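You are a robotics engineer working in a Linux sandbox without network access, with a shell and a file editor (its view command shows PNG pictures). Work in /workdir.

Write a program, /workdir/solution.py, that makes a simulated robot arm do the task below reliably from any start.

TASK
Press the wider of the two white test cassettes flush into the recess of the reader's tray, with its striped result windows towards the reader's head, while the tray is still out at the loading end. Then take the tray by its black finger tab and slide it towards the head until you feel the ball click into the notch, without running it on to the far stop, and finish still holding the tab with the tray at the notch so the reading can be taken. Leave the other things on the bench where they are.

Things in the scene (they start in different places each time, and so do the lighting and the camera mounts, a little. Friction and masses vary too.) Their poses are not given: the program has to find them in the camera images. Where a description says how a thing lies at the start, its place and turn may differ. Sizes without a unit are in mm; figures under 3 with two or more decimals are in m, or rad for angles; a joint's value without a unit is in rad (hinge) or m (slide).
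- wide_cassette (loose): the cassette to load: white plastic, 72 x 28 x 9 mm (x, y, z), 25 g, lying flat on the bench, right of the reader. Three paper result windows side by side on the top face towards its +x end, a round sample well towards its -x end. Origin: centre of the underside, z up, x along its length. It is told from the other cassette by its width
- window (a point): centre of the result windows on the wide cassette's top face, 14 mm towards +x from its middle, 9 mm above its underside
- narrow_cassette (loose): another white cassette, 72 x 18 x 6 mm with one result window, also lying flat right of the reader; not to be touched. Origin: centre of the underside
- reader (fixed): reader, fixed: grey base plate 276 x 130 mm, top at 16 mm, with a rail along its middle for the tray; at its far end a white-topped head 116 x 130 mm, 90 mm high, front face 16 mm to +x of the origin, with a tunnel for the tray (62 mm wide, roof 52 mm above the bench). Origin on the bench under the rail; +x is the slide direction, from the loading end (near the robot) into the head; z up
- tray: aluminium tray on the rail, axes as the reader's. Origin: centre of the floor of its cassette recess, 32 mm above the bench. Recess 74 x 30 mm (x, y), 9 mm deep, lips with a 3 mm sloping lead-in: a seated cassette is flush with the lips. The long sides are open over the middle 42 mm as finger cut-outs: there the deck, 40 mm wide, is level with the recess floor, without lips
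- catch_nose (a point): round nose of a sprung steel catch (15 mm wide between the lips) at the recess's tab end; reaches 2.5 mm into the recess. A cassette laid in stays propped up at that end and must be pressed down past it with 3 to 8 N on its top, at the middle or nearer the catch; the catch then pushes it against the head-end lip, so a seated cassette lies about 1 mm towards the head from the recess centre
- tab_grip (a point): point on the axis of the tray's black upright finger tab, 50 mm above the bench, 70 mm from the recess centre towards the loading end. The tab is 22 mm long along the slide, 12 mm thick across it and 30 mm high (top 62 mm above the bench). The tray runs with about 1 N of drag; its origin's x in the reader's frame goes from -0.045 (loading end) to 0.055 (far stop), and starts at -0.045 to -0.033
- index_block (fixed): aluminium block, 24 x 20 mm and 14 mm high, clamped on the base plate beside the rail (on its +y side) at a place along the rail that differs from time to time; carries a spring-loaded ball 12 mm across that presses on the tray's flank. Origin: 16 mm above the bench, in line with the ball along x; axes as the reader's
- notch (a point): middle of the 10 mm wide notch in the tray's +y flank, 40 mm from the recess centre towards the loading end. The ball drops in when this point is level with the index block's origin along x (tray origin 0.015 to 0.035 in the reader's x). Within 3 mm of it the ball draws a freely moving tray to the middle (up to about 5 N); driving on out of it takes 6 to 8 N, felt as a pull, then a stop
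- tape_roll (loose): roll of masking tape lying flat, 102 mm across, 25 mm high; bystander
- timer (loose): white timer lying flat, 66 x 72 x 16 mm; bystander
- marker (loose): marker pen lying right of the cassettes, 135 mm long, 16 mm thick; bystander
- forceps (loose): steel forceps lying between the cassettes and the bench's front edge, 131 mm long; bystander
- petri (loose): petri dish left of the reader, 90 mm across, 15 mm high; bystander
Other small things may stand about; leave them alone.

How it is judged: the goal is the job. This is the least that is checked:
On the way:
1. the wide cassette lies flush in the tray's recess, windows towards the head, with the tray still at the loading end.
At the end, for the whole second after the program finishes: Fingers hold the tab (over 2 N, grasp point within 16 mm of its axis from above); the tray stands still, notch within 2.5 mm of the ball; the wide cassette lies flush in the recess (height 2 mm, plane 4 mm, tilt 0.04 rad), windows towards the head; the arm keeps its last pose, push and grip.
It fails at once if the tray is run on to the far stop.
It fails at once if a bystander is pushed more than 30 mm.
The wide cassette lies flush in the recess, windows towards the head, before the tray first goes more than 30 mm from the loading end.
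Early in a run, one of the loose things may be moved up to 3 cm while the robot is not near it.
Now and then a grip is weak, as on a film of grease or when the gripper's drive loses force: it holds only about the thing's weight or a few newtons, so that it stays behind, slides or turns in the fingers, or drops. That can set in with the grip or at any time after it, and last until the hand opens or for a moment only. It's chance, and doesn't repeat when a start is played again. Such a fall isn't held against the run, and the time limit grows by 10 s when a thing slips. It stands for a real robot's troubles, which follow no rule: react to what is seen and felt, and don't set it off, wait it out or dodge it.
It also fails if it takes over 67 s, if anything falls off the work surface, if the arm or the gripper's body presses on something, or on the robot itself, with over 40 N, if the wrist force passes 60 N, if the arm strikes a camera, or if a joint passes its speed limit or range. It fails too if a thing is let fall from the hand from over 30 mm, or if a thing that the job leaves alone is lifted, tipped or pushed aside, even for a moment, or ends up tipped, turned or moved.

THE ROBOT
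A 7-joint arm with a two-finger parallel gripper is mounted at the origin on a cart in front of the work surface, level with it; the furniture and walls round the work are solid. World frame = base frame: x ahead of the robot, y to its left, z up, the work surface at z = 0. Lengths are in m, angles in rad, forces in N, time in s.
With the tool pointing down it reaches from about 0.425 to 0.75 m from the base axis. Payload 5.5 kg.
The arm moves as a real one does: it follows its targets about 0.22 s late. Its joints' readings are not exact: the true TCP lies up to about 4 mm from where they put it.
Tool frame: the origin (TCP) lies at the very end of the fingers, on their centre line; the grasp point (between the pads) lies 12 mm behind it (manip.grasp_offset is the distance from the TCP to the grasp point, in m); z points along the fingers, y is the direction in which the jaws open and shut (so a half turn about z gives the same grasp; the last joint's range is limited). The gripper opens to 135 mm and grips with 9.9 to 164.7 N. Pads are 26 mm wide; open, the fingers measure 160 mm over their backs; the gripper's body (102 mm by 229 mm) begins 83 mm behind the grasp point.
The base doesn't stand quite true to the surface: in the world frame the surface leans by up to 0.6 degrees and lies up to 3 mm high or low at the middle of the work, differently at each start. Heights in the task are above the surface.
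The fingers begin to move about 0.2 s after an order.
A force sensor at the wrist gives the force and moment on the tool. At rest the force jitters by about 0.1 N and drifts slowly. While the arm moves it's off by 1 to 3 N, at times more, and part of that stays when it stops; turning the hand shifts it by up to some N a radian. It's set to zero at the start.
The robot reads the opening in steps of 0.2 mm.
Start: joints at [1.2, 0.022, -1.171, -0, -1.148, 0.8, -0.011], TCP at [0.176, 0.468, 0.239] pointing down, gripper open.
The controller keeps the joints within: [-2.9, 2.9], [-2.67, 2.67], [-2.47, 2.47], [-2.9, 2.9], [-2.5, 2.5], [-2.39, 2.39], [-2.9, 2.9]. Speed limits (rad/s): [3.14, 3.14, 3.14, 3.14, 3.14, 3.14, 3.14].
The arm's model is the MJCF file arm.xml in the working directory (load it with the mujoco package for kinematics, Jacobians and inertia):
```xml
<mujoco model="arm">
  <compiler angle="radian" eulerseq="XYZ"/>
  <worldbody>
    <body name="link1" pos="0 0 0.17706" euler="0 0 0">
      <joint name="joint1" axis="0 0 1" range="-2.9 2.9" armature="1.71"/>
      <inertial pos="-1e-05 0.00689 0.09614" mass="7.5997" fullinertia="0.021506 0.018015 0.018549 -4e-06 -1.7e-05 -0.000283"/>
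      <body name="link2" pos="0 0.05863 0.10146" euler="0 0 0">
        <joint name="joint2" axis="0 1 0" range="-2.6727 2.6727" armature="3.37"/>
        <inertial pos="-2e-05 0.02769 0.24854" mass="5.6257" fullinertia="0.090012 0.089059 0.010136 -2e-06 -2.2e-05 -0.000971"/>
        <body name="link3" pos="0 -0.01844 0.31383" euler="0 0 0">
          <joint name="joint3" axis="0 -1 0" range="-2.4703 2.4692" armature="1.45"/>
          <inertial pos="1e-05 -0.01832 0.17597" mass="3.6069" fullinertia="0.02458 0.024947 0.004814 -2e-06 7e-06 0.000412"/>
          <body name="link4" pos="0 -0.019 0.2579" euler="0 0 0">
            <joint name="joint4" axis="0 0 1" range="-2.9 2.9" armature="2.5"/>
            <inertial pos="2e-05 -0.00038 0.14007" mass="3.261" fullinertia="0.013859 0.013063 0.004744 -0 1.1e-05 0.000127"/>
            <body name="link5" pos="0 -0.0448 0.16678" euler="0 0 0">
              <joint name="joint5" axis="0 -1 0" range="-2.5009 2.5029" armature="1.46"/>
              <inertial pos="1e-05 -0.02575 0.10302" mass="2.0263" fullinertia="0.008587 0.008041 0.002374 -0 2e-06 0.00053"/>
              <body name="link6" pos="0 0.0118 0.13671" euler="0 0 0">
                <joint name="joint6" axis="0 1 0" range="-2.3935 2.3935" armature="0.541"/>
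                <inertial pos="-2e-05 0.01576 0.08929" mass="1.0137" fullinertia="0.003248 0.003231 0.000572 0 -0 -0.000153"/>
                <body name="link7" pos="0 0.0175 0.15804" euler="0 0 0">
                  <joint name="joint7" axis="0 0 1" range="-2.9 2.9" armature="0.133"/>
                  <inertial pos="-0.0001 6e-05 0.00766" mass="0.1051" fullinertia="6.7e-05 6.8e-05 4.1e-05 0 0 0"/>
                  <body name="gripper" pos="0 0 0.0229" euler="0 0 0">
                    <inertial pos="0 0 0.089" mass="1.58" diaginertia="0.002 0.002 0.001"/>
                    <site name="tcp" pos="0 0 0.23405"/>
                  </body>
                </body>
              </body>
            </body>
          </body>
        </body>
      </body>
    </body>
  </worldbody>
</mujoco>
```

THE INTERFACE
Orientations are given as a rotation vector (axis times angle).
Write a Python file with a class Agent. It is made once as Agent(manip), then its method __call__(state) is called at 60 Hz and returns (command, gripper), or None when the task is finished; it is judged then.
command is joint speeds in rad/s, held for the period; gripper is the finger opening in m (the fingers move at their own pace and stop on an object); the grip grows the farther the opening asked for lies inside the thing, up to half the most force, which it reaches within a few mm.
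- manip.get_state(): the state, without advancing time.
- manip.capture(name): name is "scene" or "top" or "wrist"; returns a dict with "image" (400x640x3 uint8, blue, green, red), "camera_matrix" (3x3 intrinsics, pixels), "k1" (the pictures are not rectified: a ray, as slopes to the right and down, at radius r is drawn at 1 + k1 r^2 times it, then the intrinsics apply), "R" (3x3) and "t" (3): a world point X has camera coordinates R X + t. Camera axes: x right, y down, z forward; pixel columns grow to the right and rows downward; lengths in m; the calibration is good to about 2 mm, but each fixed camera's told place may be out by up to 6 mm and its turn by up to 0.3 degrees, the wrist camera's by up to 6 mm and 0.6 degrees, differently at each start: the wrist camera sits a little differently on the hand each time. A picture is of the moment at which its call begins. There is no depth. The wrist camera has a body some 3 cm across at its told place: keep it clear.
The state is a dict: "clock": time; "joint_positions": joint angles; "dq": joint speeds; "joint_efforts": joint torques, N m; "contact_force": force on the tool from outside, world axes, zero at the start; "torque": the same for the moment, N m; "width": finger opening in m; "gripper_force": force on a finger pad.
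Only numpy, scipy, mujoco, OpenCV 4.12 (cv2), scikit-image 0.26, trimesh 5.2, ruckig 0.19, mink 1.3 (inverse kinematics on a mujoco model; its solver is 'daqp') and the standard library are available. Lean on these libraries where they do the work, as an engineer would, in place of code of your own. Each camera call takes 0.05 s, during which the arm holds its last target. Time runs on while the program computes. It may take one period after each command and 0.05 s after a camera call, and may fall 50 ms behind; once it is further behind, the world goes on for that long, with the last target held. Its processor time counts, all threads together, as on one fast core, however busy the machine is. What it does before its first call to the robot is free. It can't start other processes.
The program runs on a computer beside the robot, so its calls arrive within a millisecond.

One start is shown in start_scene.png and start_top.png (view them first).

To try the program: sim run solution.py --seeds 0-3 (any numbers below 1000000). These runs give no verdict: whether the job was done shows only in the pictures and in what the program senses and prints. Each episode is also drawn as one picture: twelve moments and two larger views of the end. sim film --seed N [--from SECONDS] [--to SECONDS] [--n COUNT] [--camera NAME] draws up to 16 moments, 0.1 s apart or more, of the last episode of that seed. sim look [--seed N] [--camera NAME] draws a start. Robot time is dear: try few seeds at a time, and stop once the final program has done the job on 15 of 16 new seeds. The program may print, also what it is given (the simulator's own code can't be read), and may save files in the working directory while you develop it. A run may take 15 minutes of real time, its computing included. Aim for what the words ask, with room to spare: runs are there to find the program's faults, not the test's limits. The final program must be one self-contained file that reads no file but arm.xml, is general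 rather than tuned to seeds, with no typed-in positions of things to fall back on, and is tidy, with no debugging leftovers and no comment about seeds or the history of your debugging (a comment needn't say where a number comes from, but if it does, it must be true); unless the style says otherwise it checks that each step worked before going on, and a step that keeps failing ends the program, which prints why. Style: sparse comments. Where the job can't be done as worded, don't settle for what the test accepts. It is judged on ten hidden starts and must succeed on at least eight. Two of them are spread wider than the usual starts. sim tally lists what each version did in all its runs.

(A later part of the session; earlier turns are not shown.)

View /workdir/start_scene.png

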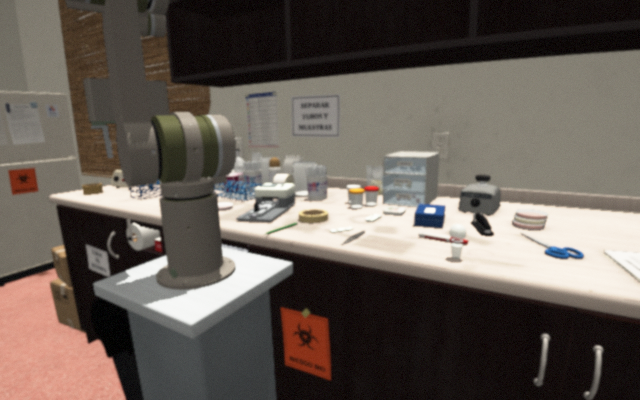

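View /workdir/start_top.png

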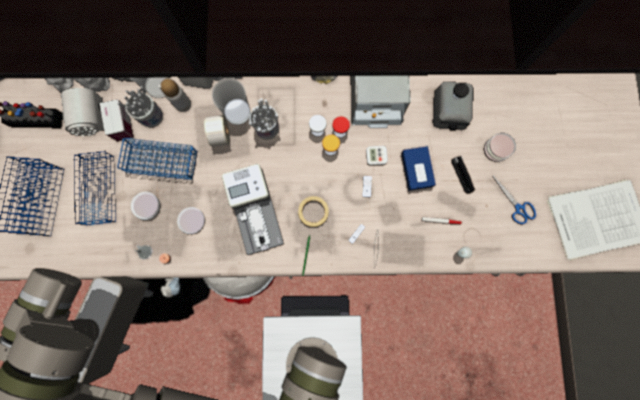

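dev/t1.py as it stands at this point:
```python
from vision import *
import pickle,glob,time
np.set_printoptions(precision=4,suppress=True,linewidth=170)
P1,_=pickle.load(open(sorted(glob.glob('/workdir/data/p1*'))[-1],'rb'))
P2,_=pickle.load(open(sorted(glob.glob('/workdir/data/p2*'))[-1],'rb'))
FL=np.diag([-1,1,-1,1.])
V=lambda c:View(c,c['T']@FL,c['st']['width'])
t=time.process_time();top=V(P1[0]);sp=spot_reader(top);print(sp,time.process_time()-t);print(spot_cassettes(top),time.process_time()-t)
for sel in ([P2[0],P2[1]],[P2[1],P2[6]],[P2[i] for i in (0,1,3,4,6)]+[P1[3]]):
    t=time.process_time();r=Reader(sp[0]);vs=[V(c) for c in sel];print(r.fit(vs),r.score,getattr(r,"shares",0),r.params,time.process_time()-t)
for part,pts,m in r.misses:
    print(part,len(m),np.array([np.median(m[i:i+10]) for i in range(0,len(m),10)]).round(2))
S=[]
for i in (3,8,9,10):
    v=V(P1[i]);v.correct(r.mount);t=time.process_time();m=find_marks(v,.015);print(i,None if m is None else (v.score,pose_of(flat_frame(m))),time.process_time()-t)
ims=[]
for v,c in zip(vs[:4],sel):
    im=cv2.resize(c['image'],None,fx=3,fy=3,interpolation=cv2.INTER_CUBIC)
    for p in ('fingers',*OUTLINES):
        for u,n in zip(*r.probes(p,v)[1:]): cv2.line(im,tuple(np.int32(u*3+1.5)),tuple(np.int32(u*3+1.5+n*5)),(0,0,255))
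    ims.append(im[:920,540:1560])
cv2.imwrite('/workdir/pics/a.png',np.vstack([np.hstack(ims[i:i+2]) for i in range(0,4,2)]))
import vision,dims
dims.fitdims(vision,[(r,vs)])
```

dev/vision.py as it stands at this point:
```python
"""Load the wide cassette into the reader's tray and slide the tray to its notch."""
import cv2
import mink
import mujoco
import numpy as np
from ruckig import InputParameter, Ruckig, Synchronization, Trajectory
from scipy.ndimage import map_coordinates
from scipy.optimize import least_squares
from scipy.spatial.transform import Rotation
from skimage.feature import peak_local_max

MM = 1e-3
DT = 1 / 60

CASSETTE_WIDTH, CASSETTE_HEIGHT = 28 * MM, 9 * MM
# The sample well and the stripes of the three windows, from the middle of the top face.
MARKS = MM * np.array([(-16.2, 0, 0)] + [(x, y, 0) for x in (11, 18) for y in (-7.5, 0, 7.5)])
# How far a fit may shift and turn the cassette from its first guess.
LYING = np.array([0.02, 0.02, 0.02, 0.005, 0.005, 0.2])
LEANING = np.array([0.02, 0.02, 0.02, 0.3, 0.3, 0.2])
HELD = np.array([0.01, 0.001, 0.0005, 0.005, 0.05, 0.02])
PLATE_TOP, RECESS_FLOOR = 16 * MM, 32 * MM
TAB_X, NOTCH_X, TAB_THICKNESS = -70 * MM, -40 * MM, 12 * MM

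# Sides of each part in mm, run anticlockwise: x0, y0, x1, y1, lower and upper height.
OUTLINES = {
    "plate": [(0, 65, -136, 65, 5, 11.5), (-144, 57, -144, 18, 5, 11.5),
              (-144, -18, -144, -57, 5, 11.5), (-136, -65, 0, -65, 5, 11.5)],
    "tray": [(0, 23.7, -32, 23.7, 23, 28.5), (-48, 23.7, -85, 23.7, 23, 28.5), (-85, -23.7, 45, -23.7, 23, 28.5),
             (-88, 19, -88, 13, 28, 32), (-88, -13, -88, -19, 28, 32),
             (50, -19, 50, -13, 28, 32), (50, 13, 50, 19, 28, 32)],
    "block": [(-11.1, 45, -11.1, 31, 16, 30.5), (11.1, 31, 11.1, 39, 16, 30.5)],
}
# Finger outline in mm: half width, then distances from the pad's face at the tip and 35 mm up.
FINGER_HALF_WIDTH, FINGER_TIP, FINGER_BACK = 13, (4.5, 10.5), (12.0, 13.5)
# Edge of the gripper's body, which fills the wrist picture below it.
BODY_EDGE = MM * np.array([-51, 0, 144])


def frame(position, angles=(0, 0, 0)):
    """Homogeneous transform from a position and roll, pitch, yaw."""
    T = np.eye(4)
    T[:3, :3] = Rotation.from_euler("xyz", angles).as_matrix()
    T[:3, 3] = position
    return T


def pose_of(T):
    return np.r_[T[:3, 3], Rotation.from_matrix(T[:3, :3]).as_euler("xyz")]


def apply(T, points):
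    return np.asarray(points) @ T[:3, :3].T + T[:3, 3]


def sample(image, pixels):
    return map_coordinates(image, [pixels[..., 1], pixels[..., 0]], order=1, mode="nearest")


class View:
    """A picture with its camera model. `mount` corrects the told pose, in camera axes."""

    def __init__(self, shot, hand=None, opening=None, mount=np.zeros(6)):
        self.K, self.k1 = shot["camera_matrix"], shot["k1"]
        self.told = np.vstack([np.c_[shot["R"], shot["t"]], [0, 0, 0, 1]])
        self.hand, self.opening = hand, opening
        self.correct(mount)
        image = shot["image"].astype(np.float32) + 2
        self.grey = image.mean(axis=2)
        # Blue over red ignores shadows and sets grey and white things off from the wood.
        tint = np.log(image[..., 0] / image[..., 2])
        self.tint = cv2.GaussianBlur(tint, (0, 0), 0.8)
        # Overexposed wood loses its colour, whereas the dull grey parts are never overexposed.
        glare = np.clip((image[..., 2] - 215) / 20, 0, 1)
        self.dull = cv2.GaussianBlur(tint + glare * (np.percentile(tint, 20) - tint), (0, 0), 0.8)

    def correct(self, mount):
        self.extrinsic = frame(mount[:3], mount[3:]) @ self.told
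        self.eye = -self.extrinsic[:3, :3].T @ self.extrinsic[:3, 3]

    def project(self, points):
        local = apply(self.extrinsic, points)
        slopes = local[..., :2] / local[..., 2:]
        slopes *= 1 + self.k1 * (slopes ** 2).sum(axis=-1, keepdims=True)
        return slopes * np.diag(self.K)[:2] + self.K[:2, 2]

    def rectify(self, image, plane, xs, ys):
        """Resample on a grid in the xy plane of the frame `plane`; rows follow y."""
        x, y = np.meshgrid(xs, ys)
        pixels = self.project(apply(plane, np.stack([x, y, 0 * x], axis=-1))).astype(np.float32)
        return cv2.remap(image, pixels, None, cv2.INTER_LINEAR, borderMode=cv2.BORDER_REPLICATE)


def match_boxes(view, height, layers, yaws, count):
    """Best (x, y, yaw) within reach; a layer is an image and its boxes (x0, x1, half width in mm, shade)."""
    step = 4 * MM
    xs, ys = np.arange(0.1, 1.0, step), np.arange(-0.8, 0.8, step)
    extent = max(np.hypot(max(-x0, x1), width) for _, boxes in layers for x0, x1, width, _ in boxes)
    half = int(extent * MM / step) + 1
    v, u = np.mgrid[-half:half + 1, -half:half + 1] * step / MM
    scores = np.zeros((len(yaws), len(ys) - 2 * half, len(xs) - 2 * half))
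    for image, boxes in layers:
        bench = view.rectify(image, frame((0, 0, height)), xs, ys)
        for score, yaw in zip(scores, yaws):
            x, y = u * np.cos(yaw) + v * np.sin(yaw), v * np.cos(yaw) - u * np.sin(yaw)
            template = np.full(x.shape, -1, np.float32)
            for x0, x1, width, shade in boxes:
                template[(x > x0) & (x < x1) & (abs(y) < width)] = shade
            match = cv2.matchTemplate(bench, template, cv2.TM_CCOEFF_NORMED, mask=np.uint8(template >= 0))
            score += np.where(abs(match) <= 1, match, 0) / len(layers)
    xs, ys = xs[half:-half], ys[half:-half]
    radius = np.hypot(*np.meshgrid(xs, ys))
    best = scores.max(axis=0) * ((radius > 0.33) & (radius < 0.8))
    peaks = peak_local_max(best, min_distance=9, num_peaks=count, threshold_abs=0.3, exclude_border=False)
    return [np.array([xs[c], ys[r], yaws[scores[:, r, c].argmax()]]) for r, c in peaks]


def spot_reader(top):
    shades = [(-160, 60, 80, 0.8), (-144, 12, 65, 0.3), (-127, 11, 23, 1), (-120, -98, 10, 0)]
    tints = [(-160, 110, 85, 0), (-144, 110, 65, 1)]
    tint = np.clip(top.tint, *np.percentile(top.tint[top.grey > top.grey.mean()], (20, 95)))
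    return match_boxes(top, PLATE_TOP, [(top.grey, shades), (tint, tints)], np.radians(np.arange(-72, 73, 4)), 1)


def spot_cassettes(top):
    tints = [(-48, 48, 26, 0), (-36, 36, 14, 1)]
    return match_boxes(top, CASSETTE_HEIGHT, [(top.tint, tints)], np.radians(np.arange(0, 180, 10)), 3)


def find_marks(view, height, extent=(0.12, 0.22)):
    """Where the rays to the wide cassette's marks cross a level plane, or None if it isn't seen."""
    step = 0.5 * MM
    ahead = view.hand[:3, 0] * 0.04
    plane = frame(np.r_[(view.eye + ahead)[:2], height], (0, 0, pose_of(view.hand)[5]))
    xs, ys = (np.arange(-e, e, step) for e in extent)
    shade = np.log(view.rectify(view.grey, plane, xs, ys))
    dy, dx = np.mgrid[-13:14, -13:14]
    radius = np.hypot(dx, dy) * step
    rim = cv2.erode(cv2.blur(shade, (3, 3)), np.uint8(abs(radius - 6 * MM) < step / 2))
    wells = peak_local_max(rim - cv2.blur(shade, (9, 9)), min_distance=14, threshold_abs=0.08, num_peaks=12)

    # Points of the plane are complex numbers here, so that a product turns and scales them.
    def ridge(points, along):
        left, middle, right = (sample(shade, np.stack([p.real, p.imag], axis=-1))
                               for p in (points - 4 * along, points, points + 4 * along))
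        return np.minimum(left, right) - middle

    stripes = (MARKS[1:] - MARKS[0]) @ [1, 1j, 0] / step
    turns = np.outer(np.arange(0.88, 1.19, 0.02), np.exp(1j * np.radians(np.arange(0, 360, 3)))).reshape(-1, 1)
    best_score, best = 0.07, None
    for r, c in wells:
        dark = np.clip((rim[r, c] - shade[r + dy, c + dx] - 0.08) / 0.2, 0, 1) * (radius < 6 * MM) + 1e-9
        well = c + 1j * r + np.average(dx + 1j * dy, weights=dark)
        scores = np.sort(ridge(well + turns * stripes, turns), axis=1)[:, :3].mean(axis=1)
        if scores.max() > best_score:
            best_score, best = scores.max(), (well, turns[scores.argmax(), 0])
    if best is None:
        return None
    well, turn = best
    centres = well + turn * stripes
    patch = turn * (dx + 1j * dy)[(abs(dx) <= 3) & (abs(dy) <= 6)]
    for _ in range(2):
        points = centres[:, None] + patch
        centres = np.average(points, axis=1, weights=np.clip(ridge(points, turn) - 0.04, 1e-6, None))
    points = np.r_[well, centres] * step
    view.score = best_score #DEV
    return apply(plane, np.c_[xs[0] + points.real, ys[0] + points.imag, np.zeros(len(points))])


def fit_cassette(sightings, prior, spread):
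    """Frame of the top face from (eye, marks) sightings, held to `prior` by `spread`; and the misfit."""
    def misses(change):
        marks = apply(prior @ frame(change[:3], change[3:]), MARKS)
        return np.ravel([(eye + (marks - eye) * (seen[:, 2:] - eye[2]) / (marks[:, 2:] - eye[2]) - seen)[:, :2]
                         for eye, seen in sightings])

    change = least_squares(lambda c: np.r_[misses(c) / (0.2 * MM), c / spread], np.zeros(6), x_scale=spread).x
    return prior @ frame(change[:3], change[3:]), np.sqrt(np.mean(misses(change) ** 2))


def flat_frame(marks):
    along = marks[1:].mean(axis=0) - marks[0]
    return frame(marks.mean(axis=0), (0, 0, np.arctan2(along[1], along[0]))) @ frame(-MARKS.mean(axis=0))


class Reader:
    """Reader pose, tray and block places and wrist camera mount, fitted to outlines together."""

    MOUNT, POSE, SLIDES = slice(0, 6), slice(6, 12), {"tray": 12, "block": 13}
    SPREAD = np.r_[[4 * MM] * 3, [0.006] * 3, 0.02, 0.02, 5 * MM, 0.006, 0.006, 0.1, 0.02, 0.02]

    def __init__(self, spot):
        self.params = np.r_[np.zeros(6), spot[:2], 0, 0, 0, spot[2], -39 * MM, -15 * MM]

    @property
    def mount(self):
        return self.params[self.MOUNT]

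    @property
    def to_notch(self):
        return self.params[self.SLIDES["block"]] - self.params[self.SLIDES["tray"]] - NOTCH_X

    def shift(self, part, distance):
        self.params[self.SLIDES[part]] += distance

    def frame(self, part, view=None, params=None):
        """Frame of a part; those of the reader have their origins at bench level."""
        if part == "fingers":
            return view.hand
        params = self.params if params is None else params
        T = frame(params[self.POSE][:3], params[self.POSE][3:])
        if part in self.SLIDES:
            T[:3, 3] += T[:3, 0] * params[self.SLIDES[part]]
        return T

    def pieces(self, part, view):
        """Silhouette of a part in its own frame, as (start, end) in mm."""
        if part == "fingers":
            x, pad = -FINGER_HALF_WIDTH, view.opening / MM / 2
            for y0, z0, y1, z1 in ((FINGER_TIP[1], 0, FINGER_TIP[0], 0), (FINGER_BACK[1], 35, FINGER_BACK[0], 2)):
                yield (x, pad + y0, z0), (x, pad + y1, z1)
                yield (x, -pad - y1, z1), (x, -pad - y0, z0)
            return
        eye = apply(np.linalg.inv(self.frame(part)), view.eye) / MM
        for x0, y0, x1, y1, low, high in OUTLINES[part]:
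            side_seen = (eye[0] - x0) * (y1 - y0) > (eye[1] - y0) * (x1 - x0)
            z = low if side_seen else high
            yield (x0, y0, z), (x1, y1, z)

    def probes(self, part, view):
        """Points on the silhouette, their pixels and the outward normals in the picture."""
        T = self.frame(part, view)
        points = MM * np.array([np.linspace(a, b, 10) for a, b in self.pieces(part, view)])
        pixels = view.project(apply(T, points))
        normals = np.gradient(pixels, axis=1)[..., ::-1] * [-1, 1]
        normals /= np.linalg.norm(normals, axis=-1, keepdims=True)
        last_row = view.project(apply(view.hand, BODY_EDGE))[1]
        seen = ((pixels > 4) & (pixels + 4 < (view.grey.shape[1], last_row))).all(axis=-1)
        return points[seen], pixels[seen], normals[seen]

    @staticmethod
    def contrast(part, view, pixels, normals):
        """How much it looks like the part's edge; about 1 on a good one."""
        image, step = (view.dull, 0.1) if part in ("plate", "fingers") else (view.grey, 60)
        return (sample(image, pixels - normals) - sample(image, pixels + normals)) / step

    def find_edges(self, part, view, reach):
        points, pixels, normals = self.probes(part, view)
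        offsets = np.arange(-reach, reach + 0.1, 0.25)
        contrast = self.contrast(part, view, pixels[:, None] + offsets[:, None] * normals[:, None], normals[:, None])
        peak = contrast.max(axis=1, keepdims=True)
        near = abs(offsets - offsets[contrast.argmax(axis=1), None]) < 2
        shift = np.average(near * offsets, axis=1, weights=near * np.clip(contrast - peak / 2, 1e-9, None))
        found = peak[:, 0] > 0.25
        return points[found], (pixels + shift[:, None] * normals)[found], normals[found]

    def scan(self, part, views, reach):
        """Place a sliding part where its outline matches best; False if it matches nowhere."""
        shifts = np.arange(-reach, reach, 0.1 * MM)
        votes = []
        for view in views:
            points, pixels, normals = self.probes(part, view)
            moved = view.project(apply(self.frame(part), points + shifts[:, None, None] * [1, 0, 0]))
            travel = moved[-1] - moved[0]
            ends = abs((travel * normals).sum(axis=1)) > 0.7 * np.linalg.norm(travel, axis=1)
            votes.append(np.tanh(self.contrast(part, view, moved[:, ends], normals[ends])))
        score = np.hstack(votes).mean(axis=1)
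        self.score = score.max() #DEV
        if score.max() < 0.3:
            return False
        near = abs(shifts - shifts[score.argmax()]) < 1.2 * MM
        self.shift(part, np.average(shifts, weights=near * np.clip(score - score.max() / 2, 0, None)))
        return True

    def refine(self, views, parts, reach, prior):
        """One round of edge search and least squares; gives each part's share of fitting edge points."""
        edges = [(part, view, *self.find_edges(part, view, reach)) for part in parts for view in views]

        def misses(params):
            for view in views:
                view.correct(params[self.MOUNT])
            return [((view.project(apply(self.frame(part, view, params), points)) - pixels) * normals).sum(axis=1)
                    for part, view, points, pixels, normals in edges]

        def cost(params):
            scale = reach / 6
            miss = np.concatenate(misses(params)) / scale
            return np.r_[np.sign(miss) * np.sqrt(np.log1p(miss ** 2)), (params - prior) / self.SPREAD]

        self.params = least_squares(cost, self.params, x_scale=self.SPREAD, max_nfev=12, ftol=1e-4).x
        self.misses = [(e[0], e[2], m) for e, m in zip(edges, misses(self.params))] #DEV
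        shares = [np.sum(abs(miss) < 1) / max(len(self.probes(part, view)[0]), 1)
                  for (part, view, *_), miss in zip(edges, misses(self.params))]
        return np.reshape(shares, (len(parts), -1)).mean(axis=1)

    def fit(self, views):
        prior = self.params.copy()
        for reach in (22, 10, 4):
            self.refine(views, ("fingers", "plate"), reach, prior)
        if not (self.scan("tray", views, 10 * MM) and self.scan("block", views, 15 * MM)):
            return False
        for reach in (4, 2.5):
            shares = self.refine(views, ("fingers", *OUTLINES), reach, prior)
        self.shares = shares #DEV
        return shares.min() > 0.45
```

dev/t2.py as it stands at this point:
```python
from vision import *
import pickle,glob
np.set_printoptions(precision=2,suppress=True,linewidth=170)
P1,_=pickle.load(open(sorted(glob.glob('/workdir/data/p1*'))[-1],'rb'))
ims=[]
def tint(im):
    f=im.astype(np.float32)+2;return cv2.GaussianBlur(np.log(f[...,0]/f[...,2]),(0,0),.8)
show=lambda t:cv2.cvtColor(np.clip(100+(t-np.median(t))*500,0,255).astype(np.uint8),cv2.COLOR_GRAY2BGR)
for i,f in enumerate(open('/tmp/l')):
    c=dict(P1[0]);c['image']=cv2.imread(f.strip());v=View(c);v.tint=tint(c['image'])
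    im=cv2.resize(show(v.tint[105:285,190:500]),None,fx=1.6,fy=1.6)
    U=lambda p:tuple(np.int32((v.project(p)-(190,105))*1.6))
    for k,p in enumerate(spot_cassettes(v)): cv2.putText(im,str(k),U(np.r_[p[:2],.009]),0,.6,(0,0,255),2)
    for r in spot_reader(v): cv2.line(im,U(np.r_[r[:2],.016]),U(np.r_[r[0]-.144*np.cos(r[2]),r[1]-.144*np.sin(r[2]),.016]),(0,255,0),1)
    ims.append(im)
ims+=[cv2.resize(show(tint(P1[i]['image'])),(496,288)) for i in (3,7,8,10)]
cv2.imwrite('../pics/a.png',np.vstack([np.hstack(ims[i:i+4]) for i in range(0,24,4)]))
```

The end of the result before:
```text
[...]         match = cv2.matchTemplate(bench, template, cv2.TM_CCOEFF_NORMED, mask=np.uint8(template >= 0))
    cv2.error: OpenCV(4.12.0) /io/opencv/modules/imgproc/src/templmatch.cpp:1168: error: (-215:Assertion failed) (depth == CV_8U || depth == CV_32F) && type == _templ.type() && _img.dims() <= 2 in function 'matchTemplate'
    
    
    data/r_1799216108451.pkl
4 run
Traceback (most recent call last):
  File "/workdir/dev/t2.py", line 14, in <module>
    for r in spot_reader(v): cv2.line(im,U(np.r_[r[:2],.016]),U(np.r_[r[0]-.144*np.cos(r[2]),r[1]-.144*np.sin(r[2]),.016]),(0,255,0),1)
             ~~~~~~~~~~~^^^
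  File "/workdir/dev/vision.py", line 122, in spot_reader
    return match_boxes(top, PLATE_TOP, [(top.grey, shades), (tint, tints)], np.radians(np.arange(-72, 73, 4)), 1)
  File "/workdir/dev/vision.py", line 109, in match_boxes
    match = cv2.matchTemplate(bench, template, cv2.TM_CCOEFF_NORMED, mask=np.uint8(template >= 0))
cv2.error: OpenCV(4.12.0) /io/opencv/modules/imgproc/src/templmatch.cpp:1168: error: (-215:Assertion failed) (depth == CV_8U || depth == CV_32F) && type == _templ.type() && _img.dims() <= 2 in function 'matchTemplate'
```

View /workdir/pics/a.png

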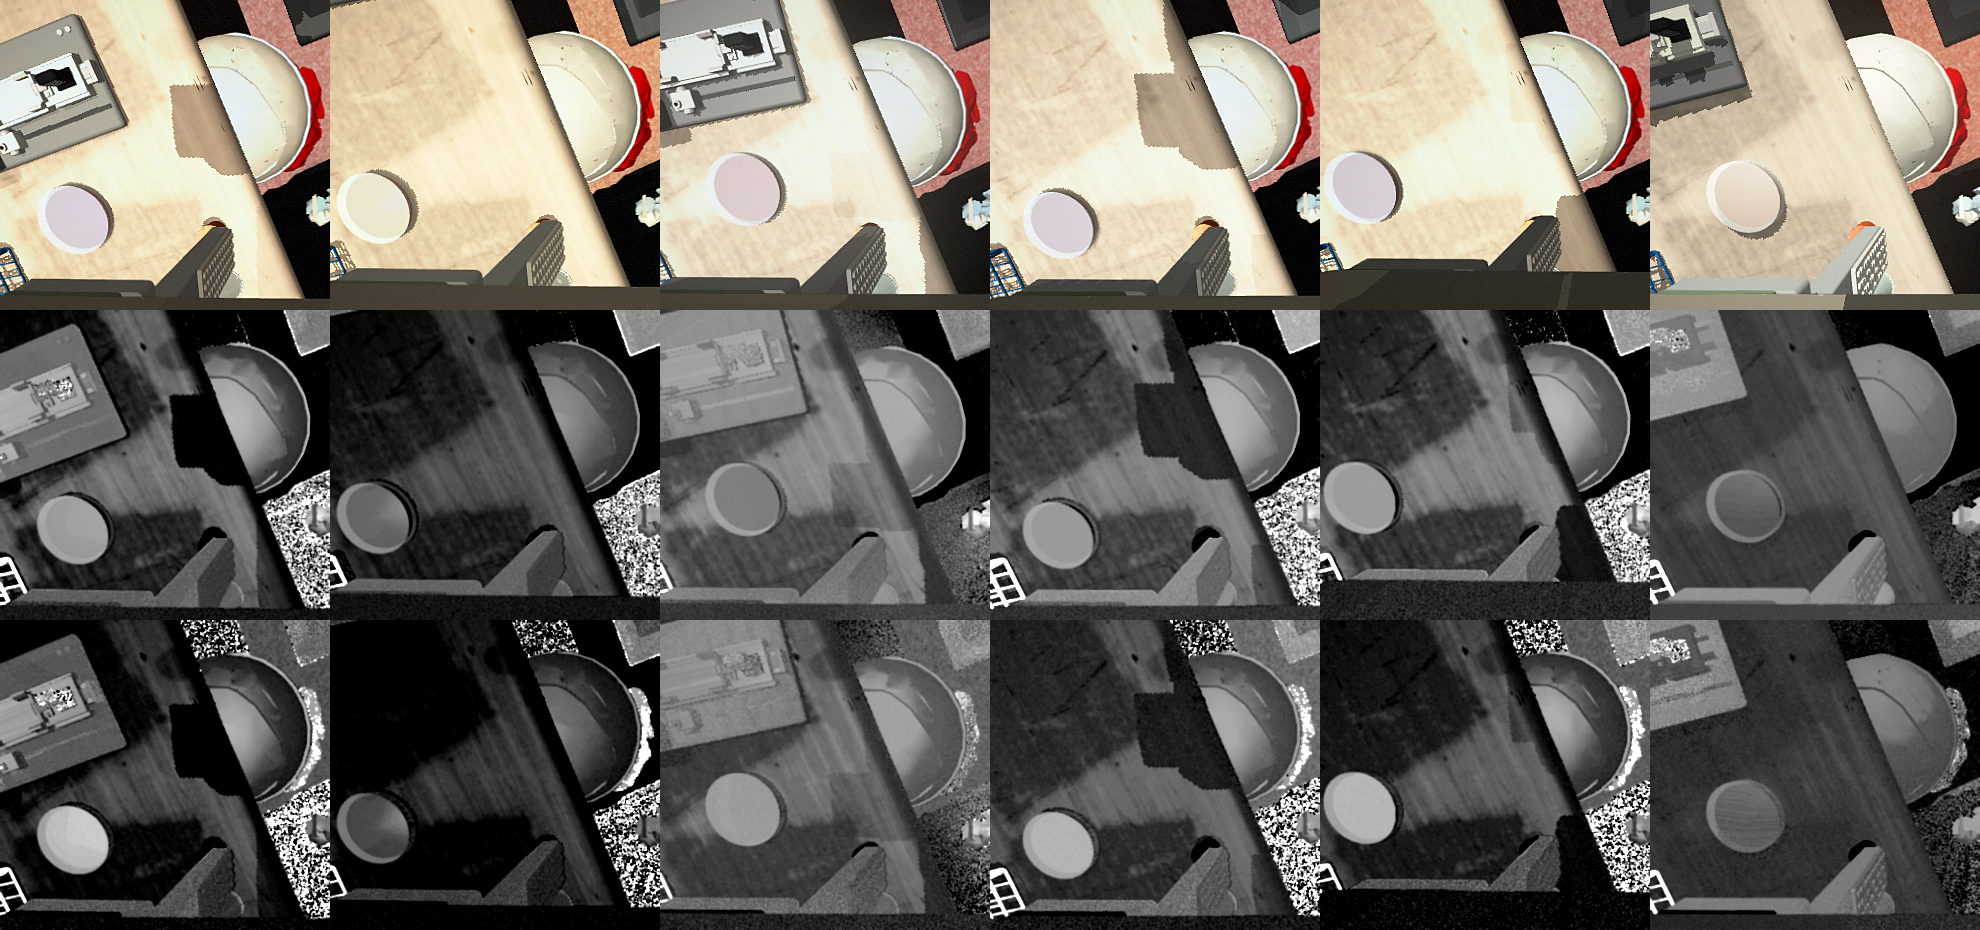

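```bash
cd /workdir/dev; sed -i 's/bench = view.rectify(image, frame/bench = view.rectify(np.float32(image), frame/' vision.py; sed -i 's/^    return \[np.array(\[xs\[c\], ys\[r\], yaws/    view.peaks = best[tuple(peak_local_max(best, min_distance=20, num_peaks=2, exclude_border=False).T)] #DEV\n&/' vision.py; sed -i 's/^    ims.append(im)/    print(i+3,r,v.peaks);ims.append(im)/' t2.py; python t2.py && sed -i '/dims/d' t1.py && python t1.py | grep -v '^fingers\|^plate\|^tray\|^block'; wc -l vision.py control.py; grep -n "def \|^class" control.py
```

```text
3 [0.54 0.16 0.28] [0.69 0.4 ]
4 [0.55 0.18 0.14] [0.68 0.4 ]
5 [0.58 0.12 0.28] [0.64 0.38]
6 [0.54 0.19 0.  ] [0.68 0.38]
7 [0.6  0.18 0.28] [0.74 0.38]
8 [0.53 0.28 0.07] [0.53 0.38]
9 [0.54 0.16 0.21] [0.61 0.4 ]
10 [ 0.62  0.17 -0.07] [0.74 0.39]
11 [0.58 0.22 0.35] [0.71 0.45]
12 [ 0.52  0.3  -0.07] [0.74 0.39]
13 [0.6  0.17 0.07] [0.73 0.34]
14 [0.56 0.07 0.28] [0.8  0.43]
15 [ 0.48  0.24 -0.14] [0.62 0.39]
16 [0.6  0.19 0.07] [0.65 0.38]
17 [ 0.56  0.1  -0.14] [0.71 0.39]
18 [ 0.48  0.24 -0.14] [0.67 0.41]
19 [0.56 0.25 0.14] [0.73 0.39]
20 [ 0.54  0.22 -0.14] [0.78 0.42]
21 [0.58 0.21 0.21] [0.7  0.38]
22 [0.6  0.09 0.14] [0.68 0.39]
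[array([ 0.576 ,  0.164 , -0.2094])] 0.862171017
[array([ 0.42  , -0.18  ,  1.9199]), array([ 0.524 , -0.156 ,  0.6981]), array([0.66  , 0.184 , 1.5708])] 1.0950988869999998
True 0.78985107 [1.    1.    1.    0.925] [ 0.0023  0.0056 -0.0007 -0.0019 -0.004  -0.0053  0.5751  0.1646  0.0053  0.0003  0.     -0.1944 -0.0416 -0.0115] 0.14670276599999976
True 0.63752776 [0.95 1.   1.   0.8 ] [ 0.0024  0.0055 -0.0008 -0.0024 -0.004  -0.005   0.5752  0.1646  0.0049  0.0017  0.002  -0.1944 -0.0416 -0.0114] 0.12631313499999974
True 0.69580066 [0.9833 1.     0.9929 0.825 ] [ 0.0033  0.0056 -0.0011 -0.0017 -0.0078 -0.0038  0.5753  0.1649  0.0048  0.0002  0.0028 -0.1917 -0.0415 -0.0112] 0.7302039009999999
3 None 0.3057559600000004
8 (np.float32(0.3451055), array([ 0.4223, -0.1959,  0.015 ,  0.    ,  0.    , -1.1376])) 0.05610465499999995
9 (np.float32(0.4035395), array([ 0.4212, -0.1959,  0.015 ,  0.    ,  0.    , -1.1421])) 0.09176076000000011
10 (np.float32(0.6139968), array([ 0.4228, -0.1962,  0.015 ,  0.    ,  0.    , -1.1367])) 0.05696401600000023
  306 vision.py
  395 control.py
  701 total
3:class Setback(Exception):
7:class Arm:
17:    def __init__(self, manip):
30:    def hand(self):
34:    def picture(self, mount=np.zeros(6)):
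39:    def twist(pose):
43:    def step(self, pose):
54:    def nudge(self, velocity):
57:    def move(self, T, speed=0.4, check=None):
73:    def wait(self, seconds):
81:    def settle(self):
84:    def fingers(self, opening):
94:    def lower(self, goal, force, speed=0.008):
108:    def glide(self, axes, speed, rest):
114:class Agent:
121:    def __init__(self, manip):
129:    def __call__(self, state):
139:    def job(self):
146:    def insist(self, step):
154:    def rise(self, height, **options):
158:    def look_down(self, point, yaw):
165:    def holds(self, width, force=0):
169:    def survey(self, top, attempt):
185:    def seat(self):
189:    def in_recess(self, cassette, tolerance):
194:    def load(self, attempt):
205:    def let_go(self):
215:    def locate(self):
230:    def facing(cassette):
236:    def hover(self, cassette, sighting=None):
258:    def pick(self, cassette):
270:    def check_cassette(self):
274:    def swivel(self, cassette):
287:    def insert(self):
308:    def press_home(self):
327:    def inspect(self, tolerance):
333:    def index(self, attempt):
358:    def check_tab(self):
362:    def see_tray(self, reach):
369:    def slide(self, axes, distance, rest):
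```

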